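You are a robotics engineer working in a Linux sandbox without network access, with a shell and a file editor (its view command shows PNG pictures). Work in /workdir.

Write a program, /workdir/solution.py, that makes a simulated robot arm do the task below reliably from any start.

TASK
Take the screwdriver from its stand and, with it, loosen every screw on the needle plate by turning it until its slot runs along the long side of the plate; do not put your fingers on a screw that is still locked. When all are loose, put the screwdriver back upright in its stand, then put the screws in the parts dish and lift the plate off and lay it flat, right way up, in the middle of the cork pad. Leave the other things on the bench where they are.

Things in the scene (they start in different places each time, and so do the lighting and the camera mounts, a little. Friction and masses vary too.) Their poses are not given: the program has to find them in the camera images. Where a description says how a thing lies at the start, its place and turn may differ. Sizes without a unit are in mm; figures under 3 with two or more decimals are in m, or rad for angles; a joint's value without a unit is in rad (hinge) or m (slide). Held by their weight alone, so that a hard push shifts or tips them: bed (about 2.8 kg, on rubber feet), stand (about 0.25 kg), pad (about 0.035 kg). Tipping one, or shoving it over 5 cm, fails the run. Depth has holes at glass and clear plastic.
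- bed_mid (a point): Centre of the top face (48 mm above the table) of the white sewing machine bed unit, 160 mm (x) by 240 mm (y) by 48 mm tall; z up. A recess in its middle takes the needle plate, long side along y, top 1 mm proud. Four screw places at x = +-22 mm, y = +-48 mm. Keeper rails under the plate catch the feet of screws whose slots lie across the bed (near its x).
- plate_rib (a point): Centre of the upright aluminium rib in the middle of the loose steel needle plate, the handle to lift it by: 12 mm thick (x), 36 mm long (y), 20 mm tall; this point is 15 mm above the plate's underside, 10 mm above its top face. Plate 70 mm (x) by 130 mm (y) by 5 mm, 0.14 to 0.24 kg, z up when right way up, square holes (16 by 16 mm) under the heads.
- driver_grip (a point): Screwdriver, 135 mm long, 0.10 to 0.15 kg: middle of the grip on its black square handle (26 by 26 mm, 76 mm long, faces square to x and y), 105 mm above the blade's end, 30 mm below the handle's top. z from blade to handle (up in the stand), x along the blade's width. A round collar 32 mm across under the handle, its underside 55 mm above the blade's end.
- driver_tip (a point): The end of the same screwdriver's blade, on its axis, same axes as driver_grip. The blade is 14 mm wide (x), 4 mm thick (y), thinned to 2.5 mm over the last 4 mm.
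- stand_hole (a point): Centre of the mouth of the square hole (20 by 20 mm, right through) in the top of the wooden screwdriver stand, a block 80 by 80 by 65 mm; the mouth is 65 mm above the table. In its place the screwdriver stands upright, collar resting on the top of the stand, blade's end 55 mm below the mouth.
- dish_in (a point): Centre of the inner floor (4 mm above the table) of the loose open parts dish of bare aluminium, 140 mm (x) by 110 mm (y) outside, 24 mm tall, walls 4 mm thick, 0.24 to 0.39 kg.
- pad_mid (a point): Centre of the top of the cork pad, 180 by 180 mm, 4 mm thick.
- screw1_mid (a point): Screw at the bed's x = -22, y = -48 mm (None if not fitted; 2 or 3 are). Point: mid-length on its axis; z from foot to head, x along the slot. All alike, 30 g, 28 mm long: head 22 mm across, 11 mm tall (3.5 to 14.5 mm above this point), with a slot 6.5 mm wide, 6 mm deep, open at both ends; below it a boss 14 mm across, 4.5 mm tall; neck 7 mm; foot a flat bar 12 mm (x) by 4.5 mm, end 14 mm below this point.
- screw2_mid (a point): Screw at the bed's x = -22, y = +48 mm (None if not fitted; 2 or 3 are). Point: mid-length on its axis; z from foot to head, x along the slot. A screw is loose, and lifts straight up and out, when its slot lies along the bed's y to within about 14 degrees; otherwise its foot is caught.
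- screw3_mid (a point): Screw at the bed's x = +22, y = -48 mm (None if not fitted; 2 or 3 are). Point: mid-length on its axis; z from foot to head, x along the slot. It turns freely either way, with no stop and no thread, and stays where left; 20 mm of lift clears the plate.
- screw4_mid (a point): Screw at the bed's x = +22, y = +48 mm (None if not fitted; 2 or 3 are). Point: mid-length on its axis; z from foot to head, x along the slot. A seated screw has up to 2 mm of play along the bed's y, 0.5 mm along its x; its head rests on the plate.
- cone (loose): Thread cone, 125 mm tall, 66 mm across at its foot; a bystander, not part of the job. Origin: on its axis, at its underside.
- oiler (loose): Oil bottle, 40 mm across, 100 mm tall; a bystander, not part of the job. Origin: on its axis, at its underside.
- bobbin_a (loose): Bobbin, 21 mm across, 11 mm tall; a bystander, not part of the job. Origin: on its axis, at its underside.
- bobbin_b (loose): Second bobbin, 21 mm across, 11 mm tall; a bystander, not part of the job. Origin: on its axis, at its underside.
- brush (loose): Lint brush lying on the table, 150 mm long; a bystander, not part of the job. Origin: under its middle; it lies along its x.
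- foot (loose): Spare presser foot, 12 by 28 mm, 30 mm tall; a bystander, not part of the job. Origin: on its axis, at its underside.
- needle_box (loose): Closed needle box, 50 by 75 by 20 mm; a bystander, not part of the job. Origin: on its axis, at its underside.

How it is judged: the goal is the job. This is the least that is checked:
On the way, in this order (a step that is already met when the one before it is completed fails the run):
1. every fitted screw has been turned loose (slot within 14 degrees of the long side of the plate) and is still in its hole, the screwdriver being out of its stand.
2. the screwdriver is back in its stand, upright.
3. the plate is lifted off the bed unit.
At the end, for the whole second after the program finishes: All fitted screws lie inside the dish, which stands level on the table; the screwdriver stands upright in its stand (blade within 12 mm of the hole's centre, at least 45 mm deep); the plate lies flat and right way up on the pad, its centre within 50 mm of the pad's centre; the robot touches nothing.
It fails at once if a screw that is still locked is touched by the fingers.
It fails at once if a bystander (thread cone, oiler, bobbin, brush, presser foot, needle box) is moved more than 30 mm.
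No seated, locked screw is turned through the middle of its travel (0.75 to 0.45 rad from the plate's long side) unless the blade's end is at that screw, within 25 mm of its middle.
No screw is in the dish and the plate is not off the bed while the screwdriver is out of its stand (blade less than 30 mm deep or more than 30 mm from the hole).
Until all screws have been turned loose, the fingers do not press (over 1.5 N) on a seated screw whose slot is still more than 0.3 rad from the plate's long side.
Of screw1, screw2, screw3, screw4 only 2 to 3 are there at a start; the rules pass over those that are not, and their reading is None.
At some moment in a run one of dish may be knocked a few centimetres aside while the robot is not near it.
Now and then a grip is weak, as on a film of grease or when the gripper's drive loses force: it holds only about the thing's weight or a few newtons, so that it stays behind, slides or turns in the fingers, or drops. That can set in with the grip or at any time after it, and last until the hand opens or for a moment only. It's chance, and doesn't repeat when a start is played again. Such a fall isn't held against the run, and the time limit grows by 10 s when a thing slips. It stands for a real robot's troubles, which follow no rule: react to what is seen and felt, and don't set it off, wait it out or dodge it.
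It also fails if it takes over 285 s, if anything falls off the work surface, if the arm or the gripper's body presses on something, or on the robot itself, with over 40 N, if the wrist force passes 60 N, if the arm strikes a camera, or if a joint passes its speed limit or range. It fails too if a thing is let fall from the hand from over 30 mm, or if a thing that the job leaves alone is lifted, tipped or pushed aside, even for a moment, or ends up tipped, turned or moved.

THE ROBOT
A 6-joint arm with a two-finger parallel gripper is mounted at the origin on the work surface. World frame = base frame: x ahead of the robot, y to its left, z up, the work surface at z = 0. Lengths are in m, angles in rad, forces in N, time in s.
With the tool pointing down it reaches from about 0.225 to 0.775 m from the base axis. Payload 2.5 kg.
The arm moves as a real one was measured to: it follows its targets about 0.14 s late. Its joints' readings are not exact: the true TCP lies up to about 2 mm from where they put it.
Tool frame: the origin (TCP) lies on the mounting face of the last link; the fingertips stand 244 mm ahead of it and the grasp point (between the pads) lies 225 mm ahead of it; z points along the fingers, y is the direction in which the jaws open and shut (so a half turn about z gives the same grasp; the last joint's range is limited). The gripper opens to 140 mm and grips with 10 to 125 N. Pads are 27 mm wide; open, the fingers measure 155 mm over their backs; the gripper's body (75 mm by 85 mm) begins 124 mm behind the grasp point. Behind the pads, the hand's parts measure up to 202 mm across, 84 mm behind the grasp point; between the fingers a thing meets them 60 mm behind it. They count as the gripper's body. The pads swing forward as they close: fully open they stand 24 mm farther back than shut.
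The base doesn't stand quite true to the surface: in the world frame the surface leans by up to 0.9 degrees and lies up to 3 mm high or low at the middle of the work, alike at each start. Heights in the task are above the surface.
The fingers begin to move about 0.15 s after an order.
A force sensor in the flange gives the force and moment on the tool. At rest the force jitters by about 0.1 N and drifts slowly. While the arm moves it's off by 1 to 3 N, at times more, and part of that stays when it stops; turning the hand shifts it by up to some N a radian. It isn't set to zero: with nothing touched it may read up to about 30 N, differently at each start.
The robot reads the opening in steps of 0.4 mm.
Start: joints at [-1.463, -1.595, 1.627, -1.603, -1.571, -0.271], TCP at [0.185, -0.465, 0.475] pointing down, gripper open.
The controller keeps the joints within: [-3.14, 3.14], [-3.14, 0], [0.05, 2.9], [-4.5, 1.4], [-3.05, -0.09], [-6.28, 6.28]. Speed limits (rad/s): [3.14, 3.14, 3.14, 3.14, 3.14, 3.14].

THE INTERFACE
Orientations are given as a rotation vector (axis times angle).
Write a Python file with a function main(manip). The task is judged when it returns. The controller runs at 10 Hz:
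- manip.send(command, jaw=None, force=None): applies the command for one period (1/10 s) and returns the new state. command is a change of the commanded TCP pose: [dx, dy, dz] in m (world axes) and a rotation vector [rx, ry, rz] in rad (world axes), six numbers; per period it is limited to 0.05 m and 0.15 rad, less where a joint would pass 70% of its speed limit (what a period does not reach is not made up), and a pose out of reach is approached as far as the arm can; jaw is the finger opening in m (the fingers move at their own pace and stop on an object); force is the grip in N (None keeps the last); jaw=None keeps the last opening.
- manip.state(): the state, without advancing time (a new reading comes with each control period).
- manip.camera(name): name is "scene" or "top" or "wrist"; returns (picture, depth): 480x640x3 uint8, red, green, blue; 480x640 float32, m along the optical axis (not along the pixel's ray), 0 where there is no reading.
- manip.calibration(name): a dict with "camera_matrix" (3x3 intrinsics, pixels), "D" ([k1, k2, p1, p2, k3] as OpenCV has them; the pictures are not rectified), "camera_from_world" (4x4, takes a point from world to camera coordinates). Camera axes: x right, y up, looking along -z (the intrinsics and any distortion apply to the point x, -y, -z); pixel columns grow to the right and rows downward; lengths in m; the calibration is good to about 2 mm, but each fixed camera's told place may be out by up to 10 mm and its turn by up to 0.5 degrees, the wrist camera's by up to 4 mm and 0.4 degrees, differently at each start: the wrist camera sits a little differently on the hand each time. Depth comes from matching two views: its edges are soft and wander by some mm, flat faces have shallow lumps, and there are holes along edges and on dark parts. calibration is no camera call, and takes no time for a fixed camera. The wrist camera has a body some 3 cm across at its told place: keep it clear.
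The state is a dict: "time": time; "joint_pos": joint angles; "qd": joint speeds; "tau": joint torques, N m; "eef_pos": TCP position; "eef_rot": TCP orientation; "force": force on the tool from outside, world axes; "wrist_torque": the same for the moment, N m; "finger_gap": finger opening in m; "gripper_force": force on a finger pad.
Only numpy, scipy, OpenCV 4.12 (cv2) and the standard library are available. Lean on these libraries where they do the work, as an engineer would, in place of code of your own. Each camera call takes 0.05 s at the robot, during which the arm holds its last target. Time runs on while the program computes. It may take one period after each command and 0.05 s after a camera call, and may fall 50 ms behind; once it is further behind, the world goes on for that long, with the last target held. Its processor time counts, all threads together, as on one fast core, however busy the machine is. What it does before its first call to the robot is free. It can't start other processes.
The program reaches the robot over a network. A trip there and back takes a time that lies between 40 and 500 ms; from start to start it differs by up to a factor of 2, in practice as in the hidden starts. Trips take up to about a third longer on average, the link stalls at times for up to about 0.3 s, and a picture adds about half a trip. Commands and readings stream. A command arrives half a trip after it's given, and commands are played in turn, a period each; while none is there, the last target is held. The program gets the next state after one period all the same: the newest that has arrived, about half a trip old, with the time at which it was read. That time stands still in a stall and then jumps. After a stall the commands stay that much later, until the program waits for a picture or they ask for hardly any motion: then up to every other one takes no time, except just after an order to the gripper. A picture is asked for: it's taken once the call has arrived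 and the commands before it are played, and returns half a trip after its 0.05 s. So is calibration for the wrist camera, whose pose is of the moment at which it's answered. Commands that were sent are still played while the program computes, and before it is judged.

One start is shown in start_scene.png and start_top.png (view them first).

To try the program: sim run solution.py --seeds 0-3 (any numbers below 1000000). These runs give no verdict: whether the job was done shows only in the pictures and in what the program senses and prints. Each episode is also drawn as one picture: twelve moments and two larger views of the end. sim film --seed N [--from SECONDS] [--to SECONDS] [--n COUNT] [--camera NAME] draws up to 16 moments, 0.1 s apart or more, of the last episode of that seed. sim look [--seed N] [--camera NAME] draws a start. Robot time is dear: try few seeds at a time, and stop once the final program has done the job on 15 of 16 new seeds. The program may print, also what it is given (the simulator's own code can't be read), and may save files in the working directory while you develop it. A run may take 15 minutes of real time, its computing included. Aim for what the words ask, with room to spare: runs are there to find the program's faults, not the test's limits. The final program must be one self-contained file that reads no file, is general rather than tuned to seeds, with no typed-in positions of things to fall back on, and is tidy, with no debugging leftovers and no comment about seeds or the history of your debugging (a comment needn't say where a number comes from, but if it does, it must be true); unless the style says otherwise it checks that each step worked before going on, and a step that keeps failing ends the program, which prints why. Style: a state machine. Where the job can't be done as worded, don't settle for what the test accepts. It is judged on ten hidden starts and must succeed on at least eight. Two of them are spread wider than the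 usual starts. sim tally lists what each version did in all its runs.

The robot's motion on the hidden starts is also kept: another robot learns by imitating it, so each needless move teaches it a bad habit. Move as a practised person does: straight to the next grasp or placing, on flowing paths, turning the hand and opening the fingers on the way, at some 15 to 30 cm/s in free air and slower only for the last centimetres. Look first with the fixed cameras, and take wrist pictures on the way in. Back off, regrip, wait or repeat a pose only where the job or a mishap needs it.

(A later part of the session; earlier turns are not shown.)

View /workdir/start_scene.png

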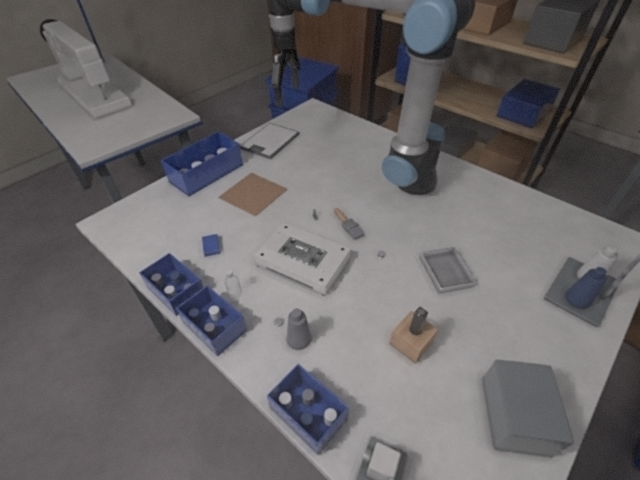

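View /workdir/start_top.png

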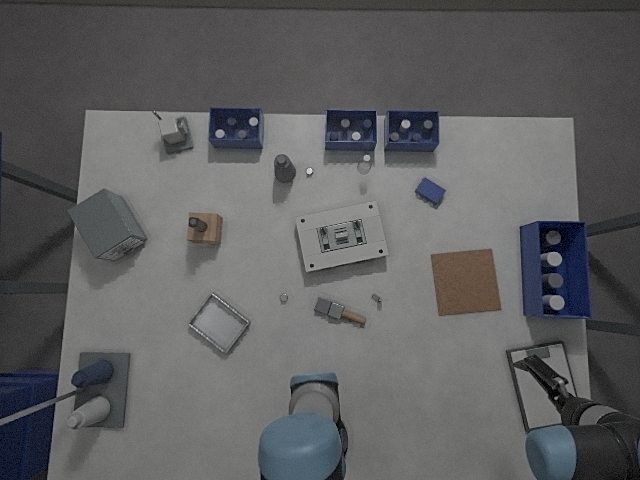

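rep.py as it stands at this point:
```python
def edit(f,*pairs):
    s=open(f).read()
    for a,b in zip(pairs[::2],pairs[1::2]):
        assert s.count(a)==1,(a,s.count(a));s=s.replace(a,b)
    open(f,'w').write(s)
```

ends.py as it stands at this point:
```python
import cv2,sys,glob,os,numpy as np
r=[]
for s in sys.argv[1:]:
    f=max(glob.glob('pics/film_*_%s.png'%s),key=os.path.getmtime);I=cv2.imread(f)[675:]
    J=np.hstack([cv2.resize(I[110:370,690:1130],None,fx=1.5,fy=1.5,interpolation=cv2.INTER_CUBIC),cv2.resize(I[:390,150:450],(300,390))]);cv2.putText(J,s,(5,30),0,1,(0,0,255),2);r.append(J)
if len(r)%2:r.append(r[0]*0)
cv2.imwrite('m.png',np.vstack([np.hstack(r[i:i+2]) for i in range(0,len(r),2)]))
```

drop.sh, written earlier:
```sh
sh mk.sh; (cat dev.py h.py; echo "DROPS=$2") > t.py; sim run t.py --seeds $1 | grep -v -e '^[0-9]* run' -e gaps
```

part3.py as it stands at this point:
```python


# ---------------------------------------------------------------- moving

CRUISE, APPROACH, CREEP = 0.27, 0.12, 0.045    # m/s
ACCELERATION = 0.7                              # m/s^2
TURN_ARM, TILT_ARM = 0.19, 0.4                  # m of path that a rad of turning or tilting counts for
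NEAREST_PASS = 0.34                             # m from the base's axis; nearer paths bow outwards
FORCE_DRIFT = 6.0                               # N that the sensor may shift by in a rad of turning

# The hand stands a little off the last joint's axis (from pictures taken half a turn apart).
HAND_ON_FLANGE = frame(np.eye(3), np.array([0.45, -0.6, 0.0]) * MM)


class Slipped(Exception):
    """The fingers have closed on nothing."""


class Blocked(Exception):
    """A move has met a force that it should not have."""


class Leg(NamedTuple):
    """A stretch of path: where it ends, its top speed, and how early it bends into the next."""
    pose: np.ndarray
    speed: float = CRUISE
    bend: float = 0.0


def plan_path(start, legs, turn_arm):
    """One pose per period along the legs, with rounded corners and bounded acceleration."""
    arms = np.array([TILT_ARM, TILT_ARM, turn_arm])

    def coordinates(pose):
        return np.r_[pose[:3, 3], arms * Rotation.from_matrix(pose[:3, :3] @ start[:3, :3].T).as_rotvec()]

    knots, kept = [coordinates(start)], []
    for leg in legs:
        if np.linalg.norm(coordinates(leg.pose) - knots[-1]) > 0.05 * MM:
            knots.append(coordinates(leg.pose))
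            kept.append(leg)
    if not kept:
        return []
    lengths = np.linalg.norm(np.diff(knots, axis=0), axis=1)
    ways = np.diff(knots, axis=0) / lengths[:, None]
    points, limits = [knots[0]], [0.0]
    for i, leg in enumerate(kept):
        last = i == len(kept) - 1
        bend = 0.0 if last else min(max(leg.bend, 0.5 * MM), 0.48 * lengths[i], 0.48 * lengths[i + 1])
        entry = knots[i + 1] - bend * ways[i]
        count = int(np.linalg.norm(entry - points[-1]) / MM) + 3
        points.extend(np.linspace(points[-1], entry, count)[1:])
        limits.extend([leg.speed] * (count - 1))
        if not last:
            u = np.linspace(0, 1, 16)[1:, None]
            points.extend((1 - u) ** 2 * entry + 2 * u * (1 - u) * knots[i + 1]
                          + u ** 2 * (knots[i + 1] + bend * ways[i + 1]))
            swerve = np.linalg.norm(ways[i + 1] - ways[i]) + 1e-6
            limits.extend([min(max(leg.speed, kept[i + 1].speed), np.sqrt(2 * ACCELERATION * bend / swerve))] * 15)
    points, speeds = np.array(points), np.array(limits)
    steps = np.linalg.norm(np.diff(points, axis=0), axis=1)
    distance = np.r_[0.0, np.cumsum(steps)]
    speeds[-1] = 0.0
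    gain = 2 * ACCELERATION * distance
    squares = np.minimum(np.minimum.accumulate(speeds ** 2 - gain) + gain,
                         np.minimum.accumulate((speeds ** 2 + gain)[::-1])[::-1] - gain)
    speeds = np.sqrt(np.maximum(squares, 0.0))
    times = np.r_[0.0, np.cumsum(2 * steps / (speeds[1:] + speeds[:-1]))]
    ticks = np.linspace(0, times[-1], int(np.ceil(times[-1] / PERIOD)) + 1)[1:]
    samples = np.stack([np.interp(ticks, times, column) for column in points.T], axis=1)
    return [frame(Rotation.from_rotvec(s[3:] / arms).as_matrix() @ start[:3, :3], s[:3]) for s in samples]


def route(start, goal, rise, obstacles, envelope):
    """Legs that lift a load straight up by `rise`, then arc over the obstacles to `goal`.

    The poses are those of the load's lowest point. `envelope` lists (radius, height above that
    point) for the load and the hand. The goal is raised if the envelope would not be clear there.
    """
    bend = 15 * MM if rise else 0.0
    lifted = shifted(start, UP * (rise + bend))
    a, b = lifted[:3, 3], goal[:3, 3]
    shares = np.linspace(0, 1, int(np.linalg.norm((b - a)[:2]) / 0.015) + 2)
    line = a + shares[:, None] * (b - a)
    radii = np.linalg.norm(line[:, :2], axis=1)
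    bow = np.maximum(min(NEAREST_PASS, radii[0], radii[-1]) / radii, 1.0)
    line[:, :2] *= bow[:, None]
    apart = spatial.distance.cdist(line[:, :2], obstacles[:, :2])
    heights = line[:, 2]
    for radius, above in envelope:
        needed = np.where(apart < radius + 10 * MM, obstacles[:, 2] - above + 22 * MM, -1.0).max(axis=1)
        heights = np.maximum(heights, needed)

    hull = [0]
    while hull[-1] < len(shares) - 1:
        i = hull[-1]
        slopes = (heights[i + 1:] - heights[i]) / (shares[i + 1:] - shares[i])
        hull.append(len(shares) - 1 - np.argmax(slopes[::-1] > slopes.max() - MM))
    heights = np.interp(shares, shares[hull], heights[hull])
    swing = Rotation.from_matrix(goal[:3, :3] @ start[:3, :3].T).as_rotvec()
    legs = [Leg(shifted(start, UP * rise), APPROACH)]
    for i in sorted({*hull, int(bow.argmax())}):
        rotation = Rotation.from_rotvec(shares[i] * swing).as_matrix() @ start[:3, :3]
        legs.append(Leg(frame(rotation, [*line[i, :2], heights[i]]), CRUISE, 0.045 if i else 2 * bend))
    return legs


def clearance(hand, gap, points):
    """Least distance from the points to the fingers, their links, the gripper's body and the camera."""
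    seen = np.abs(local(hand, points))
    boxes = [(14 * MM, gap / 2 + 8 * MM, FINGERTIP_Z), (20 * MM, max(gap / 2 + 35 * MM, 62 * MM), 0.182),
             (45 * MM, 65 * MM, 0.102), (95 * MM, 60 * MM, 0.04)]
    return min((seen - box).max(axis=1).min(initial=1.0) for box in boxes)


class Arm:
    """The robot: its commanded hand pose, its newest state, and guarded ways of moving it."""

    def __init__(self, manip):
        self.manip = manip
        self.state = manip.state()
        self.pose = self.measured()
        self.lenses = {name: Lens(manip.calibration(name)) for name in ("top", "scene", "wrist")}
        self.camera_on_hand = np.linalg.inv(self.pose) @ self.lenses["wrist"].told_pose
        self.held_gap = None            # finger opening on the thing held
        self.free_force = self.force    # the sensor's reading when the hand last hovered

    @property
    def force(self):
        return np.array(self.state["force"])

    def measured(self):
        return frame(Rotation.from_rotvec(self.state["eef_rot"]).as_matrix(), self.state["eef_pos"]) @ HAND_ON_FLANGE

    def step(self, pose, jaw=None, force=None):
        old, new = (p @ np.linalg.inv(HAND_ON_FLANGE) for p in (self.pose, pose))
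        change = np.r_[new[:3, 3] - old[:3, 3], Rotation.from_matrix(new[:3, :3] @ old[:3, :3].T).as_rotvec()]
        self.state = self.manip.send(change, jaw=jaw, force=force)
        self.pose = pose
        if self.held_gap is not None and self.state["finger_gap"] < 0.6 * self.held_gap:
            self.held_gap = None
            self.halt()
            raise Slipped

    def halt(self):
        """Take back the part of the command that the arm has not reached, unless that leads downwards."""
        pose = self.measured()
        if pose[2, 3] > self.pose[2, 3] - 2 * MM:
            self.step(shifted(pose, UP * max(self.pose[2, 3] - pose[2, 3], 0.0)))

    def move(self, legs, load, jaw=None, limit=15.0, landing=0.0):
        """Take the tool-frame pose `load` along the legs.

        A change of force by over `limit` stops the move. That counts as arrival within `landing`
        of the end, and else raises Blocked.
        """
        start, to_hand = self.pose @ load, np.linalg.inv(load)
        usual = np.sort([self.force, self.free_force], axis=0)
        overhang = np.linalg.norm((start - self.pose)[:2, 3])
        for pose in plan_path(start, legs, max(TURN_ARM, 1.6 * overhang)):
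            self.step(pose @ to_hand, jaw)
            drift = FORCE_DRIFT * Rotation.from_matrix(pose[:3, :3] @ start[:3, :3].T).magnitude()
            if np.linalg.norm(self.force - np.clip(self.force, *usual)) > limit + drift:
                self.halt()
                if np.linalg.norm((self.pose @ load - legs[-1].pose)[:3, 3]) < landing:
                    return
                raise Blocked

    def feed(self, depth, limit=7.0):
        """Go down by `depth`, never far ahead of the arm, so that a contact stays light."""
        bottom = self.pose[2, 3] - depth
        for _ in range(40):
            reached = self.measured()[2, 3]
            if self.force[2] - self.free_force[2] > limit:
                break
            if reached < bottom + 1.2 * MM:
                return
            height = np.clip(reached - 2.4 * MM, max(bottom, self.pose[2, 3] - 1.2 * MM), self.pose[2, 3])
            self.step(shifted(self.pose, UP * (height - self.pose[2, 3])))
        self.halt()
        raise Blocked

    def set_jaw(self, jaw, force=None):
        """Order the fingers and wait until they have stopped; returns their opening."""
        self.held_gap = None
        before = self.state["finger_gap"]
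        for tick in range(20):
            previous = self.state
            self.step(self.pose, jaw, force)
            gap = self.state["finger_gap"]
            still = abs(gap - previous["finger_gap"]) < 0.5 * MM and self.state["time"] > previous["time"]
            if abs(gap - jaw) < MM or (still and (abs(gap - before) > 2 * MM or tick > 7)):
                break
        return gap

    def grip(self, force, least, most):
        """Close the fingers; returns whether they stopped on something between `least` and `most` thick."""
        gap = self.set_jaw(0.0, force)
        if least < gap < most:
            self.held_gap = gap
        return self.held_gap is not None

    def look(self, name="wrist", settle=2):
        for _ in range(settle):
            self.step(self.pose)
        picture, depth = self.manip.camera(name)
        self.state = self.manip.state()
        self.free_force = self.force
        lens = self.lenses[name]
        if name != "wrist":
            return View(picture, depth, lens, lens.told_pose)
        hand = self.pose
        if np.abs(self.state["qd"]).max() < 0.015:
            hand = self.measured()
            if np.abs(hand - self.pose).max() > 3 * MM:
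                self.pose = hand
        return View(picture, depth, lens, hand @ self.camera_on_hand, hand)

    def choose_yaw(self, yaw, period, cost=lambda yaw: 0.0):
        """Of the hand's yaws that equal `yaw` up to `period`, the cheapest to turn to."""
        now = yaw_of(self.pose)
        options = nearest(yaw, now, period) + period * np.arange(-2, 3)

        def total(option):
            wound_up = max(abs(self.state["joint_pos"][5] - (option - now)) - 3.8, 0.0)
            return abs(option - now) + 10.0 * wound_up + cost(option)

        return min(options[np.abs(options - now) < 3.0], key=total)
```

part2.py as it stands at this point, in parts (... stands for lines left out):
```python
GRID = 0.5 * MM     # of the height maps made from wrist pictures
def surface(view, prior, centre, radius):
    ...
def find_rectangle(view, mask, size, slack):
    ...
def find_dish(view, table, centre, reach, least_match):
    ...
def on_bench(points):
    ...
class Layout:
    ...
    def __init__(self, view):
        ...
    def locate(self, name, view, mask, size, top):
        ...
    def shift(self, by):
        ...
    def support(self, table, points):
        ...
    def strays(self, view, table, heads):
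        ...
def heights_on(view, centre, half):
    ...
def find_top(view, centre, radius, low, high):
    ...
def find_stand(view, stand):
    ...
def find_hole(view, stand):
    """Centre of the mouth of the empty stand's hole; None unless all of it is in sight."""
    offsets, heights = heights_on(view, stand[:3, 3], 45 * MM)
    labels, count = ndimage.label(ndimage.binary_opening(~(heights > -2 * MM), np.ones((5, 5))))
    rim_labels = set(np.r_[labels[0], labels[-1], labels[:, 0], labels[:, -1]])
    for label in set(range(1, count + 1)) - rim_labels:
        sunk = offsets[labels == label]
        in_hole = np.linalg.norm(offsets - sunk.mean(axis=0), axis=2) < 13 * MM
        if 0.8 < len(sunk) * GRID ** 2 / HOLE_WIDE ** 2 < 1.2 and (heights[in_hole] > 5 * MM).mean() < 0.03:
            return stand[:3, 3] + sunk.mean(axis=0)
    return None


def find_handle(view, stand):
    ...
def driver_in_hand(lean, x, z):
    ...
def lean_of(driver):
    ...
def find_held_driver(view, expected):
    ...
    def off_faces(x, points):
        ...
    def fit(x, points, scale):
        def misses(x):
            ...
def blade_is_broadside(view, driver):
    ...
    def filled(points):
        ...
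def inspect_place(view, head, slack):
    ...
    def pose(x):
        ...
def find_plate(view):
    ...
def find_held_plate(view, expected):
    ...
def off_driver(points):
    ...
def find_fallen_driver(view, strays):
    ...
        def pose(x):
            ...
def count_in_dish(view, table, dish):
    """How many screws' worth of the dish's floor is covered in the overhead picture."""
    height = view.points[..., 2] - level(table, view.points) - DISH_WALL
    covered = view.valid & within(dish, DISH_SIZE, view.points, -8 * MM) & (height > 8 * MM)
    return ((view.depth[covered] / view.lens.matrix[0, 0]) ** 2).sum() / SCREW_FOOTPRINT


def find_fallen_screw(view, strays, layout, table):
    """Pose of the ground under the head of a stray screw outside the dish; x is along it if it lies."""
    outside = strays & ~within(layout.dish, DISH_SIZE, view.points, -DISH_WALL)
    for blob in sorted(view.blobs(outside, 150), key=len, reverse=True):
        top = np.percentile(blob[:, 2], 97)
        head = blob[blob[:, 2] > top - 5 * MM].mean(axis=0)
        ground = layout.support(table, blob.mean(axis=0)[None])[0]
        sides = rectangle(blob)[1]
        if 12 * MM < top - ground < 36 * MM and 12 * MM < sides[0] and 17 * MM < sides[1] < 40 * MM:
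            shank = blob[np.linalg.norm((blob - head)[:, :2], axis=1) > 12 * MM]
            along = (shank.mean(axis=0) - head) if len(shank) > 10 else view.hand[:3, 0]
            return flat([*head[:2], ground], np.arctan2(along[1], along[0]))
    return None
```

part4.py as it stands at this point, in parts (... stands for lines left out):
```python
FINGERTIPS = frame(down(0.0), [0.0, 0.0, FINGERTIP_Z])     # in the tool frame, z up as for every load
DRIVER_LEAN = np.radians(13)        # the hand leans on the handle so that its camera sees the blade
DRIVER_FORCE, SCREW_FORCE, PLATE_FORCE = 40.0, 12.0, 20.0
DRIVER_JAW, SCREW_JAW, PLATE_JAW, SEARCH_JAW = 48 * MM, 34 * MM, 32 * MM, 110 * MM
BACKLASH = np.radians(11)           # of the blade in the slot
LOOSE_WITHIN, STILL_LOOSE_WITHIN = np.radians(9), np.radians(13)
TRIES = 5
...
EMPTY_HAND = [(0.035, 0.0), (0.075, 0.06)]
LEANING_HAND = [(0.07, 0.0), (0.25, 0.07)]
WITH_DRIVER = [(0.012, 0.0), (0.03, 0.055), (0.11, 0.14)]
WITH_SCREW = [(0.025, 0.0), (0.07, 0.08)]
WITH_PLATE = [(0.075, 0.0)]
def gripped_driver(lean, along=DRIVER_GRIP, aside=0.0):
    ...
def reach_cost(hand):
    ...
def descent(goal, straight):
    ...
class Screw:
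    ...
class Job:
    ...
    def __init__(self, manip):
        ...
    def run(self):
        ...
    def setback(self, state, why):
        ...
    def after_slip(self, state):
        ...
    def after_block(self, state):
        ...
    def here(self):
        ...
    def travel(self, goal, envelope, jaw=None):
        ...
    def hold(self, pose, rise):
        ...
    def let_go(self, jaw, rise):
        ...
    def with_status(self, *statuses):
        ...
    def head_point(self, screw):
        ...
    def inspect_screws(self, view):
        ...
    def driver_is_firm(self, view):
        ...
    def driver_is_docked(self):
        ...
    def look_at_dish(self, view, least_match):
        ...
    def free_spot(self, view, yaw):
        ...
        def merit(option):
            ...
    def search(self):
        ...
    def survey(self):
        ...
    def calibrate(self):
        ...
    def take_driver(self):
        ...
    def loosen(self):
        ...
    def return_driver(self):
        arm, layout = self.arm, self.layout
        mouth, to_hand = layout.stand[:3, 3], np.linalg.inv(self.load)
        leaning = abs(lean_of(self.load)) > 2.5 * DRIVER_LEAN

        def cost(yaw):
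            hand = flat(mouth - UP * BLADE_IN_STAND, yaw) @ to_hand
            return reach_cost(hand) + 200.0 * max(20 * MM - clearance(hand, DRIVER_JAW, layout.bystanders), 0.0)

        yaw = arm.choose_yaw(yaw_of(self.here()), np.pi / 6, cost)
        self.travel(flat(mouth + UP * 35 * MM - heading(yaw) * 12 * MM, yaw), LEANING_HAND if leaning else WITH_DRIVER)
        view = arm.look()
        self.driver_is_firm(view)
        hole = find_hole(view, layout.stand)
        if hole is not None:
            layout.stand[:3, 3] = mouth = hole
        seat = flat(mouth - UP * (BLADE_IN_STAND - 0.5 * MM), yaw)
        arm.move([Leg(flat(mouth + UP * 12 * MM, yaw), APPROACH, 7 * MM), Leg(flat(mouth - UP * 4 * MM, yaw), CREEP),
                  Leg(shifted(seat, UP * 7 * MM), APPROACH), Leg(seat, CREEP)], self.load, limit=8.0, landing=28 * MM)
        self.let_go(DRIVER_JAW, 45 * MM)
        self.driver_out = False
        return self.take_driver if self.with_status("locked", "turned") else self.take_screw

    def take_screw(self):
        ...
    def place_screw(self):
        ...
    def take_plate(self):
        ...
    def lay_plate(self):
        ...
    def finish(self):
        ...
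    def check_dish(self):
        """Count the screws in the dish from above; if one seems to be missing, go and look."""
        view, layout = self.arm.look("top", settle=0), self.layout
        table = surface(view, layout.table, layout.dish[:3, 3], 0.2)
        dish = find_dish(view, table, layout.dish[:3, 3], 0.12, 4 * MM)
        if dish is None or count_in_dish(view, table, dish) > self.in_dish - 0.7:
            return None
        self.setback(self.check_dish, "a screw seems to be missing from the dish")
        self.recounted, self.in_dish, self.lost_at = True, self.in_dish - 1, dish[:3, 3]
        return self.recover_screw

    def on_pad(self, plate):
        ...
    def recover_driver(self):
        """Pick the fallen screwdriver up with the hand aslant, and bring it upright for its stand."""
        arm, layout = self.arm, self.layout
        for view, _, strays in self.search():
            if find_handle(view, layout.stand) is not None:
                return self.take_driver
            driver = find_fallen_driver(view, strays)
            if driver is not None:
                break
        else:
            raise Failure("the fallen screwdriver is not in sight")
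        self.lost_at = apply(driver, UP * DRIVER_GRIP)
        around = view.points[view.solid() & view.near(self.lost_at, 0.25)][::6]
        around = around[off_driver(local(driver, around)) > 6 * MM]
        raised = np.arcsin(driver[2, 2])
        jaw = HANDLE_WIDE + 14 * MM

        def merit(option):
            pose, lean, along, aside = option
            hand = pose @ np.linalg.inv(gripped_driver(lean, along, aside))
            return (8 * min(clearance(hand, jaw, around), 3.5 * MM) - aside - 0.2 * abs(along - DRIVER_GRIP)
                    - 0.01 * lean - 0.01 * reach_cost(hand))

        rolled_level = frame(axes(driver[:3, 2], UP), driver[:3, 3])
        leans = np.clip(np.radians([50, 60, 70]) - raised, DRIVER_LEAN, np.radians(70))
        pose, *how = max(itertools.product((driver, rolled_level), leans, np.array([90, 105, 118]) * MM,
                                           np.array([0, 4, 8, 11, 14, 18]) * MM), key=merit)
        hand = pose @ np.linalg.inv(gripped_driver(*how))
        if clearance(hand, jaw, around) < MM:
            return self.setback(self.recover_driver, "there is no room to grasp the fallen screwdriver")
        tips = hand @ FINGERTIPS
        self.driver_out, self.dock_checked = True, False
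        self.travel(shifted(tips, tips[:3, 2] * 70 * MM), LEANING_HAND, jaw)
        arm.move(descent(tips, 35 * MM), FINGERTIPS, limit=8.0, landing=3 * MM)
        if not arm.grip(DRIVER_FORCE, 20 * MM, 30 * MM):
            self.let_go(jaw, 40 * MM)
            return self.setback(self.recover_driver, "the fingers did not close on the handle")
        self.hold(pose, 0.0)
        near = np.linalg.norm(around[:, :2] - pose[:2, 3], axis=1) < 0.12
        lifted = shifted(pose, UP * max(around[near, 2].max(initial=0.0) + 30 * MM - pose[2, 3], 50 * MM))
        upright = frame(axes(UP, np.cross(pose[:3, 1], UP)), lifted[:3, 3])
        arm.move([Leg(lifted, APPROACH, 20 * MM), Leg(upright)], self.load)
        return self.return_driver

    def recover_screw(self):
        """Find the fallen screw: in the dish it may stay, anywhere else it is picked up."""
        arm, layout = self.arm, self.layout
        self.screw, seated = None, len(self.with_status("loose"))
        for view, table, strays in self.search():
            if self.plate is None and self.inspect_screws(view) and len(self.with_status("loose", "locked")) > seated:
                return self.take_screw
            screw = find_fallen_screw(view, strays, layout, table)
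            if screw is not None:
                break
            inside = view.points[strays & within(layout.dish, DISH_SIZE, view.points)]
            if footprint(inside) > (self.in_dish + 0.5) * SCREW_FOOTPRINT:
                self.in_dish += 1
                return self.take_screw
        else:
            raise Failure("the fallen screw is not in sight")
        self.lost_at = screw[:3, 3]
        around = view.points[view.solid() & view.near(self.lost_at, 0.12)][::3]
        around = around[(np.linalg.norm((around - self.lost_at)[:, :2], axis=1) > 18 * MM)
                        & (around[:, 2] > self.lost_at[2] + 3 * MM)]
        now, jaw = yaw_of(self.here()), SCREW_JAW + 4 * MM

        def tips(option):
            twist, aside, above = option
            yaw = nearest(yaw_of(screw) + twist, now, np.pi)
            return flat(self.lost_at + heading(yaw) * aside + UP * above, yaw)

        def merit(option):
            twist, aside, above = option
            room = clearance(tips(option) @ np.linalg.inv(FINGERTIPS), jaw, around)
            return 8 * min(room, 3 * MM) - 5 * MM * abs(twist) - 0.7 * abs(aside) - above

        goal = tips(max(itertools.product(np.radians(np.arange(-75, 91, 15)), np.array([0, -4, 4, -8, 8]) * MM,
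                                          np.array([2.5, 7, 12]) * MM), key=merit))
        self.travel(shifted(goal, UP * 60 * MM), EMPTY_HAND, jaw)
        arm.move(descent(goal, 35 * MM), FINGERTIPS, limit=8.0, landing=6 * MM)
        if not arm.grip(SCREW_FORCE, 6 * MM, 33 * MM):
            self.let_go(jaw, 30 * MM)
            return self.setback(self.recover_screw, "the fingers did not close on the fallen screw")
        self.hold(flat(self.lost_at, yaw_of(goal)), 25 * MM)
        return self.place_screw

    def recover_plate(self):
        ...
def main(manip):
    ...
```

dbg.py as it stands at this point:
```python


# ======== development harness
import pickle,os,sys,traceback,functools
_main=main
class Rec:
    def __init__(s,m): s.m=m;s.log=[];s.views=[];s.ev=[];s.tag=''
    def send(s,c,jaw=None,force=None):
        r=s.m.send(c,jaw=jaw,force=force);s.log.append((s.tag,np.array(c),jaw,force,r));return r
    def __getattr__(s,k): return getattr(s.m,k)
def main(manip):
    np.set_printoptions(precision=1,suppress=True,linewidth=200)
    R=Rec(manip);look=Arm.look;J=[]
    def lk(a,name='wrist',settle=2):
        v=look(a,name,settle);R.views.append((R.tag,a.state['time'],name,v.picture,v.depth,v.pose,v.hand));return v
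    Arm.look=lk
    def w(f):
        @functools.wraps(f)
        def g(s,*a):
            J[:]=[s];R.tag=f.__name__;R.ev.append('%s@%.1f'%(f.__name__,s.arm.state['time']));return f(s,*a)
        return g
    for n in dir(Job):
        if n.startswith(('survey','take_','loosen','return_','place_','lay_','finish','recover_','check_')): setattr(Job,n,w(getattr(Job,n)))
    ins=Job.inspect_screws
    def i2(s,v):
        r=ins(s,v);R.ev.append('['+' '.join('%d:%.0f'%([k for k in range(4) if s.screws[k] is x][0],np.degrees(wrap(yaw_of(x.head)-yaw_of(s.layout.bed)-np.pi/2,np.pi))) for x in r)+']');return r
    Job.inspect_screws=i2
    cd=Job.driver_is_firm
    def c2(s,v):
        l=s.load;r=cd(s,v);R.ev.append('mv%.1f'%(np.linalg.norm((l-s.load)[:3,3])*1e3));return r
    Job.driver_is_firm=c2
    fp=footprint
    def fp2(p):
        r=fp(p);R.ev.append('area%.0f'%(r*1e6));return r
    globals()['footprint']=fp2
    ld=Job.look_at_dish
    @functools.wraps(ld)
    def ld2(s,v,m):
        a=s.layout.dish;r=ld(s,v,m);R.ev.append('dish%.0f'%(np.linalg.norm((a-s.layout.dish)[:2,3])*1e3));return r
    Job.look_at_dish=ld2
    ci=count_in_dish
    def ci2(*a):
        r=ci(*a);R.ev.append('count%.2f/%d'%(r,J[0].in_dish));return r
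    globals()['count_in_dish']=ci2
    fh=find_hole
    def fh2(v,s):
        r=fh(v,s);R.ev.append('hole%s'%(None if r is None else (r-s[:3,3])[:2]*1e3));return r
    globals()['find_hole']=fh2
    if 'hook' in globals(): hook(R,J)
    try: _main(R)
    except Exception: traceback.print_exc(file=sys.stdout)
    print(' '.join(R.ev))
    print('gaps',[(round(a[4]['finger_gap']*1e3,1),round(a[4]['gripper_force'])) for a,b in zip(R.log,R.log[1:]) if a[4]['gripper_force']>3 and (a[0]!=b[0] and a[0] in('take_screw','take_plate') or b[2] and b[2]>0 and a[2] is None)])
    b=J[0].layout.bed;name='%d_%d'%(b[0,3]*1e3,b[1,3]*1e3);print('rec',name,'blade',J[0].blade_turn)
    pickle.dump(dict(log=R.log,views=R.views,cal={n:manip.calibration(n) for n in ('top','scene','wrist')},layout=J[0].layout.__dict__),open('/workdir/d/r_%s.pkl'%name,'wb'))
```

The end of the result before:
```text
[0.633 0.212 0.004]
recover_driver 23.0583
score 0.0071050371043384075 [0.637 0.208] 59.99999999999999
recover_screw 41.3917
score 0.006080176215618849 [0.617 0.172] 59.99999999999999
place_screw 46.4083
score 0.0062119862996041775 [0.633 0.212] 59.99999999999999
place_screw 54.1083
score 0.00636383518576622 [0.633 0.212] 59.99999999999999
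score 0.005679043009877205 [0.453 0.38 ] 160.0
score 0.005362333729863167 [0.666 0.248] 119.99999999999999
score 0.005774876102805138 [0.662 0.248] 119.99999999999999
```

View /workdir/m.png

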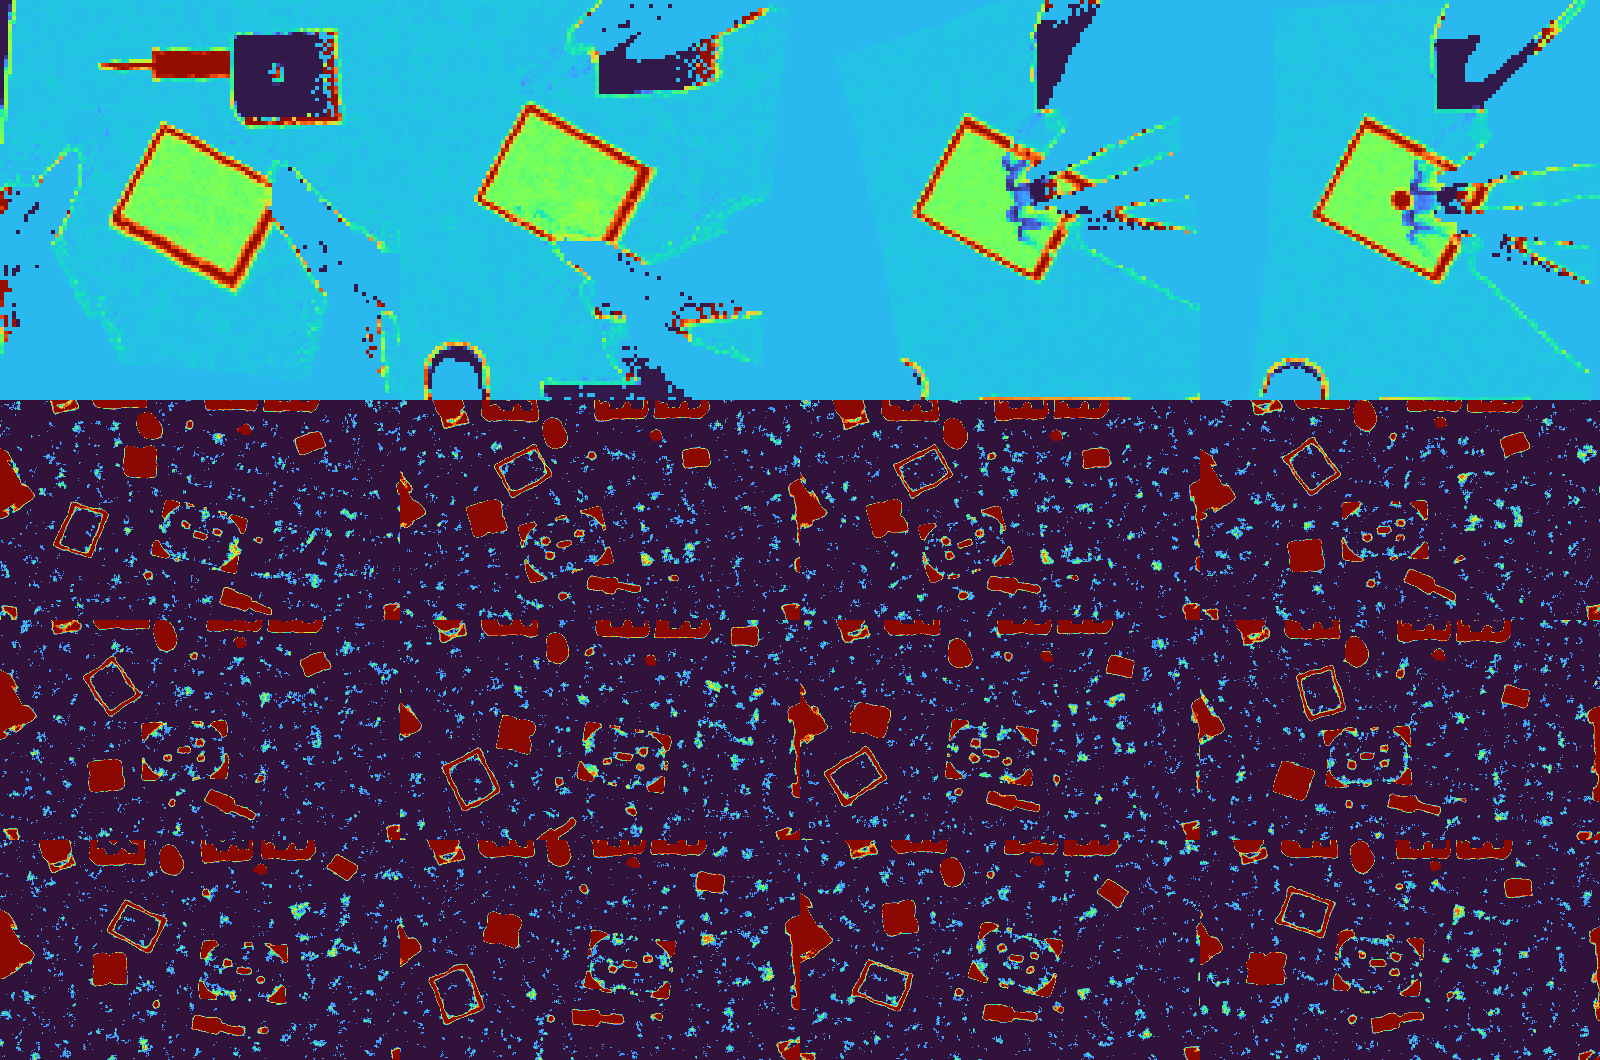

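```bash
cd /workdir; python3 - <<'E'
from rep import edit
s=open('part3.py').read()
a=s.index('    def halt(self)');b=s.index('    def move(')
s=s[:a]+'''    def back_off(self):
        """Take back the part of the command that the arm has not reached, unless that leads downwards."""
        back = (self.measured() - self.pose)[:3, 3]
        if back[2] > -2 * MM:
            back[2] = max(back[2], 0.0)
            self.step(shifted(self.pose, back * min(1.0, LARGEST_STEP / (np.linalg.norm(back) + 1e-9))))

    def is_still(self):
        return np.abs(self.state["qd"]).max() < 0.025

    def come_to_rest(self):
        """Wait in free air for the arm, and adopt its pose if it has not reached the commanded one."""
        for _ in range(15):
            if self.is_still():
                if np.abs(self.measured() - self.pose).max() > 2 * MM:
                    self.pose = self.measured()
                return
            self.step(self.pose)

'''+s[b:]
a=s.index('    def look(self');b=s.index('    def choose_yaw')
s=s[:a]+'''    def look(self, name="wrist", settle=2):
        """Take a picture. One from the wrist is taken again if the arm was still moving."""
        for _ in range(settle):
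            self.step(self.pose)
        picture, depth = self.manip.camera(name)
        self.state, lens = self.manip.state(), self.lenses[name]
        if name != "wrist":
            return View(picture, depth, lens, lens.told_pose)
        sharp = self.is_still()
        self.come_to_rest()
        if not sharp:
            picture, depth = self.manip.camera(name)
            self.state = self.manip.state()
        self.free_force, hand = self.force, self.measured()
        return View(picture, depth, lens, hand @ self.camera_on_hand, hand)

'''+s[b:]
s=s.replace('''            self.halt()
            raise Slipped''','''            sinking = self.measured()[2, 3] - pose[2, 3]
            self.step(shifted(pose, UP * np.clip(sinking, 0.0, LARGEST_STEP)))
            raise Slipped''').replace('self.halt()','self.back_off()').replace('1.6 * overhang','2.4 * overhang').replace('NEAREST_PASS = 0.34','LARGEST_STEP = 25 * MM                          # well inside what the controller takes in one period\nNEAREST_PASS = 0.34').replace('0.19, 0.4 ','0.19, 0.5 ')
open('part3.py','w').write(s)
edit('part2.py','''            return stand[:3, 3] + sunk.mean(axis=0)
''','''            soft_edge = 1.2 * MM * heading(yaw_of(view.hand))     # the hole's near edge reads wide
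            return stand[:3, 3] + sunk.mean(axis=0) - soft_edge
''','''    for blob in sorted(view.blobs(outside, 150), key=len, reverse=True):
''','''    for blob in sorted(view.blobs(outside, 150), key=len, reverse=True):
        if (np.abs(view.project(blob) - [319.5, 239.5]) > [315, 235]).any():
            continue
''','''        if 12 * MM < top - ground < 36 * MM and 12 * MM < sides[0] and 17 * MM < sides[1] < 40 * MM:
''','''        # Off the plate, where it may sit half in a hole, a screw stands well taller than a bobbin.
        least = 13 * MM if within(layout.bed, PLATE_SIZE, head) else 16 * MM
        tall = np.percentile(view.points[view.near(head, 9 * MM) & (view.points[..., 2] < top + 0.02), 2], 93) - ground
        if least < tall < 36 * MM and 12 * MM < sides[0] and 17 * MM < sides[1] < 40 * MM:
''','''    return ((view.depth[covered] / view.lens.matrix[0, 0]) ** 2).sum() / SCREW_FOOTPRINT''','''    area = ((view.depth[covered] / view.lens.matrix[0, 0]) ** 2).sum()
    return area / (1.25 * SCREW_FOOTPRINT)      # soft edges make small things read large''')
edit('part4.py','hole = find_hole(view, layout.stand)','hole = None if leaning else find_hole(view, layout.stand)','self.in_dish - 0.7','self.in_dish - 0.6',
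'''LEANING_HAND, jaw)
''','''LEANING_HAND, jaw)
        arm.come_to_rest()
''','''60 * MM), EMPTY_HAND, jaw)
''','''60 * MM), EMPTY_HAND, jaw)
        arm.come_to_rest()
''')
edit('dbg.py',"    def __getattr__","""    def camera(s,n):
        r=s.m.camera(n);q=abs(s.m.state()['qd']).max();s.q.append(round(q*1e3));return r
    q=[]
    def __getattr__""","    print('gaps'","    print('qd',R.q)\n    0 and print('gaps'")
E
sh drop.sh 16 "[('return_driver',7),('place_screw',8),('place_screw',7),('lay_plate',8)]"; sh drop.sh 19-21 "[('loosen',9),('place_screw',7),('place_screw',10),('lay_plate',6)]"; python3 ends.py 16 19 20 21
```

View /workdir/m.png

```text
seed 16: ran (32.85 s, 5.37 s of it while the program computed)
  peaks (forces smoothed over 0.04 s; joint_speed as a share of its limit): {'wrist_N': 3.97, 'joint_speed': 0.43}
  printed:
    induced drop at 21.4
    22.1 s, return_driver: the load slipped out of the fingers
    23.4 s, recover_driver: there is no room to grasp the fallen screwdriver
    25.1 s, recover_driver: there is no room to grasp the fallen screwdriver
    26.4 s, recover_driver: there is no room to grasp the fallen screwdriver
    27.8 s, recover_driver: there is no room to grasp the fallen screwdriver
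    29.2 s, recover_driver: there is no room to grasp the fallen screwdriver
    30.6 s, recover_driver: there is no room to grasp the fallen screwdriver
    stopped: recover_driver keeps failing: there is no room to grasp the fallen screwdriver
    survey@0.0 take_driver@0.5 mv1.0 loosen@7.5 mv0.2 [0:-79 3:85] loosen@13.8 mv0.1 [0:-1 3:82] loosen@19.8 mv0.2 [0:-3 3:-0] loosen@20.8 return_driver@20.8 recover_driver@22.1 dish4 recover_driver@23.4 dish0 recover_driver@25.1 dish0 recover_driver@26.4 dish0 recover_driver@27.8 dish0 recover_driver@29.2 dish0
    qd [2, 3, 9, 8, 3, 18, 4, 10, 7, 2, 4, 4, 5]
    rec 483_-105 blade 1.5707963267948966
seed 16 drawn, picture: /workdir/pics/film_95_16.png
seed 19: stopped at 24.16 s: the arm or the gripper's body pressed on something with over 40 N (24.16 s, 1.61 s of it while the program computed)
  peaks (forces smoothed over 0.04 s; joint_speed as a share of its limit): {'wrist_N': 10.33, 'joint_speed': 0.37}
  printed:
    induced drop at 8.6
    9.4 s, loosen: the load slipped out of the fingers
    15.6 s, recover_driver: the load slipped out of the fingers
seed 20: ran (99.16 s, 2.25 s of it while the program computed)
  peaks (forces smoothed over 0.04 s; joint_speed as a share of its limit): {'wrist_N': 5.12, 'joint_speed': 0.7}
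  printed:
    induced drop at 8.3
    9.1 s, loosen: the load slipped out of the fingers
    induced drop at 56.2
    57.0 s, place_screw: the load slipped out of the fingers
    induced drop at 61.4
    62.2 s, place_screw: the load slipped out of the fingers
    induced drop at 87.8
    88.6 s, lay_plate: the load slipped out of the fingers
    done
    survey@0.0 take_driver@0.6 mv0.8 loosen@7.5 recover_driver@9.1 dish0 return_driver@18.4 mv9.4 take_driver@22.9 mv1.9 loosen@28.5 mv0.2 [0:75 1:-75] loosen@34.4 mv0.0 [0:76 1:-2 3:61] loosen@40.6 mv0.3 [0:-3 1:-1 3:62] loosen@46.2 mv0.5 [0:-4 1:-2 3:0] loosen@47.3 return_driver@47.3 mv0.2 hole[ 0.1 -0.2] take_screw@51.0 [0:-4 1:-1 3:-2] place_screw@55.6 recover_screw@57.0 dish0 [1:-3] place_screw@60.8 recover_screw@62.2 dish0 [] place_screw@66.5 dish0 take_screw@69.7 [0:-3 1:-2] place_screw@72.9 dish0 take_screw@76.4 [0:-4] place_screw@80.0 dish0 take_screw@84.0 take_plate@84.0 [] lay_plate@87.3 recover_plate@88.6 dish0 take_plate@89.8 lay_plate@92.7 finish@96.2 check_dish@97.4 count3.28/3
    qd [3, 2, 6, 6, 5, 7, 9, 8, 4, 14, 12, 4, 5, 14, 3, 7, 6, 6, 5, 6, 5, 7, 5, 7, 4, 6, 6, 3]
    rec 507_60 blade 0.0
seed 21: ran (100.33 s, 1.79 s of it while the program computed)
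  peaks (forces smoothed over 0.04 s; joint_speed as a share of its limit): {'wrist_N': 4.93, 'joint_speed': 0.47}
  printed:
    induced drop at 8.2
    9.0 s, loosen: the load slipped out of the fingers
    57.8 s, place_screw: the load slipped out of the fingers
    induced drop at 59.8
    60.6 s, place_screw: the load slipped out of the fingers
    induced drop at 63.4
    64.2 s, place_screw: the load slipped out of the fingers
    induced drop at 89.1
    89.9 s, lay_plate: the load slipped out of the fingers
    done
    survey@0.0 take_driver@0.7 mv1.7 loosen@7.4 recover_driver@9.0 dish0 return_driver@18.5 mv0.8 take_driver@22.5 mv1.5 loosen@28.5 mv0.2 [2:79] loosen@35.0 mv0.6 [1:-81 2:1 3:61] loosen@41.5 mv0.0 [1:-79 2:0 3:1] loosen@47.6 mv0.4 [1:0 2:2 3:-0] loosen@48.6 return_driver@48.6 mv0.2 hole[0.7 0.5] take_screw@52.5 [1:1 2:-0 3:1] place_screw@57.2 take_screw@57.8 [1:1 2:-1 3:-0] place_screw@59.7 take_screw@60.6 [1:-1 2:-0 3:1] place_screw@62.8 recover_screw@64.2 dish74 [] place_screw@68.0 dish0 take_screw@71.1 [2:1 3:1] place_screw@74.3 dish0 take_screw@77.9 [2:1] place_screw@81.2 dish0 take_screw@85.0 take_plate@85.0 [] lay_plate@88.6 recover_plate@89.9 dish0 take_plate@91.2 lay_plate@94.0 finish@97.3 check_dish@98.5 count2.79/3
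    qd [2, 2, 6, 6, 5, 5, 6, 3, 3, 10, 12, 4, 4, 6, 2, 4, 3, 6, 5, 6, 3, 4, 4, 3, 6, 3, 4, 8, 2]
    rec 628_-112 blade 1.5707963267948966
seed 19 drawn, picture: /workdir/pics/film_98_19.png
seed 20 drawn, picture: /workdir/pics/film_98_20.png
seed 21 drawn, picture: /workdir/pics/film_98_21.png
```

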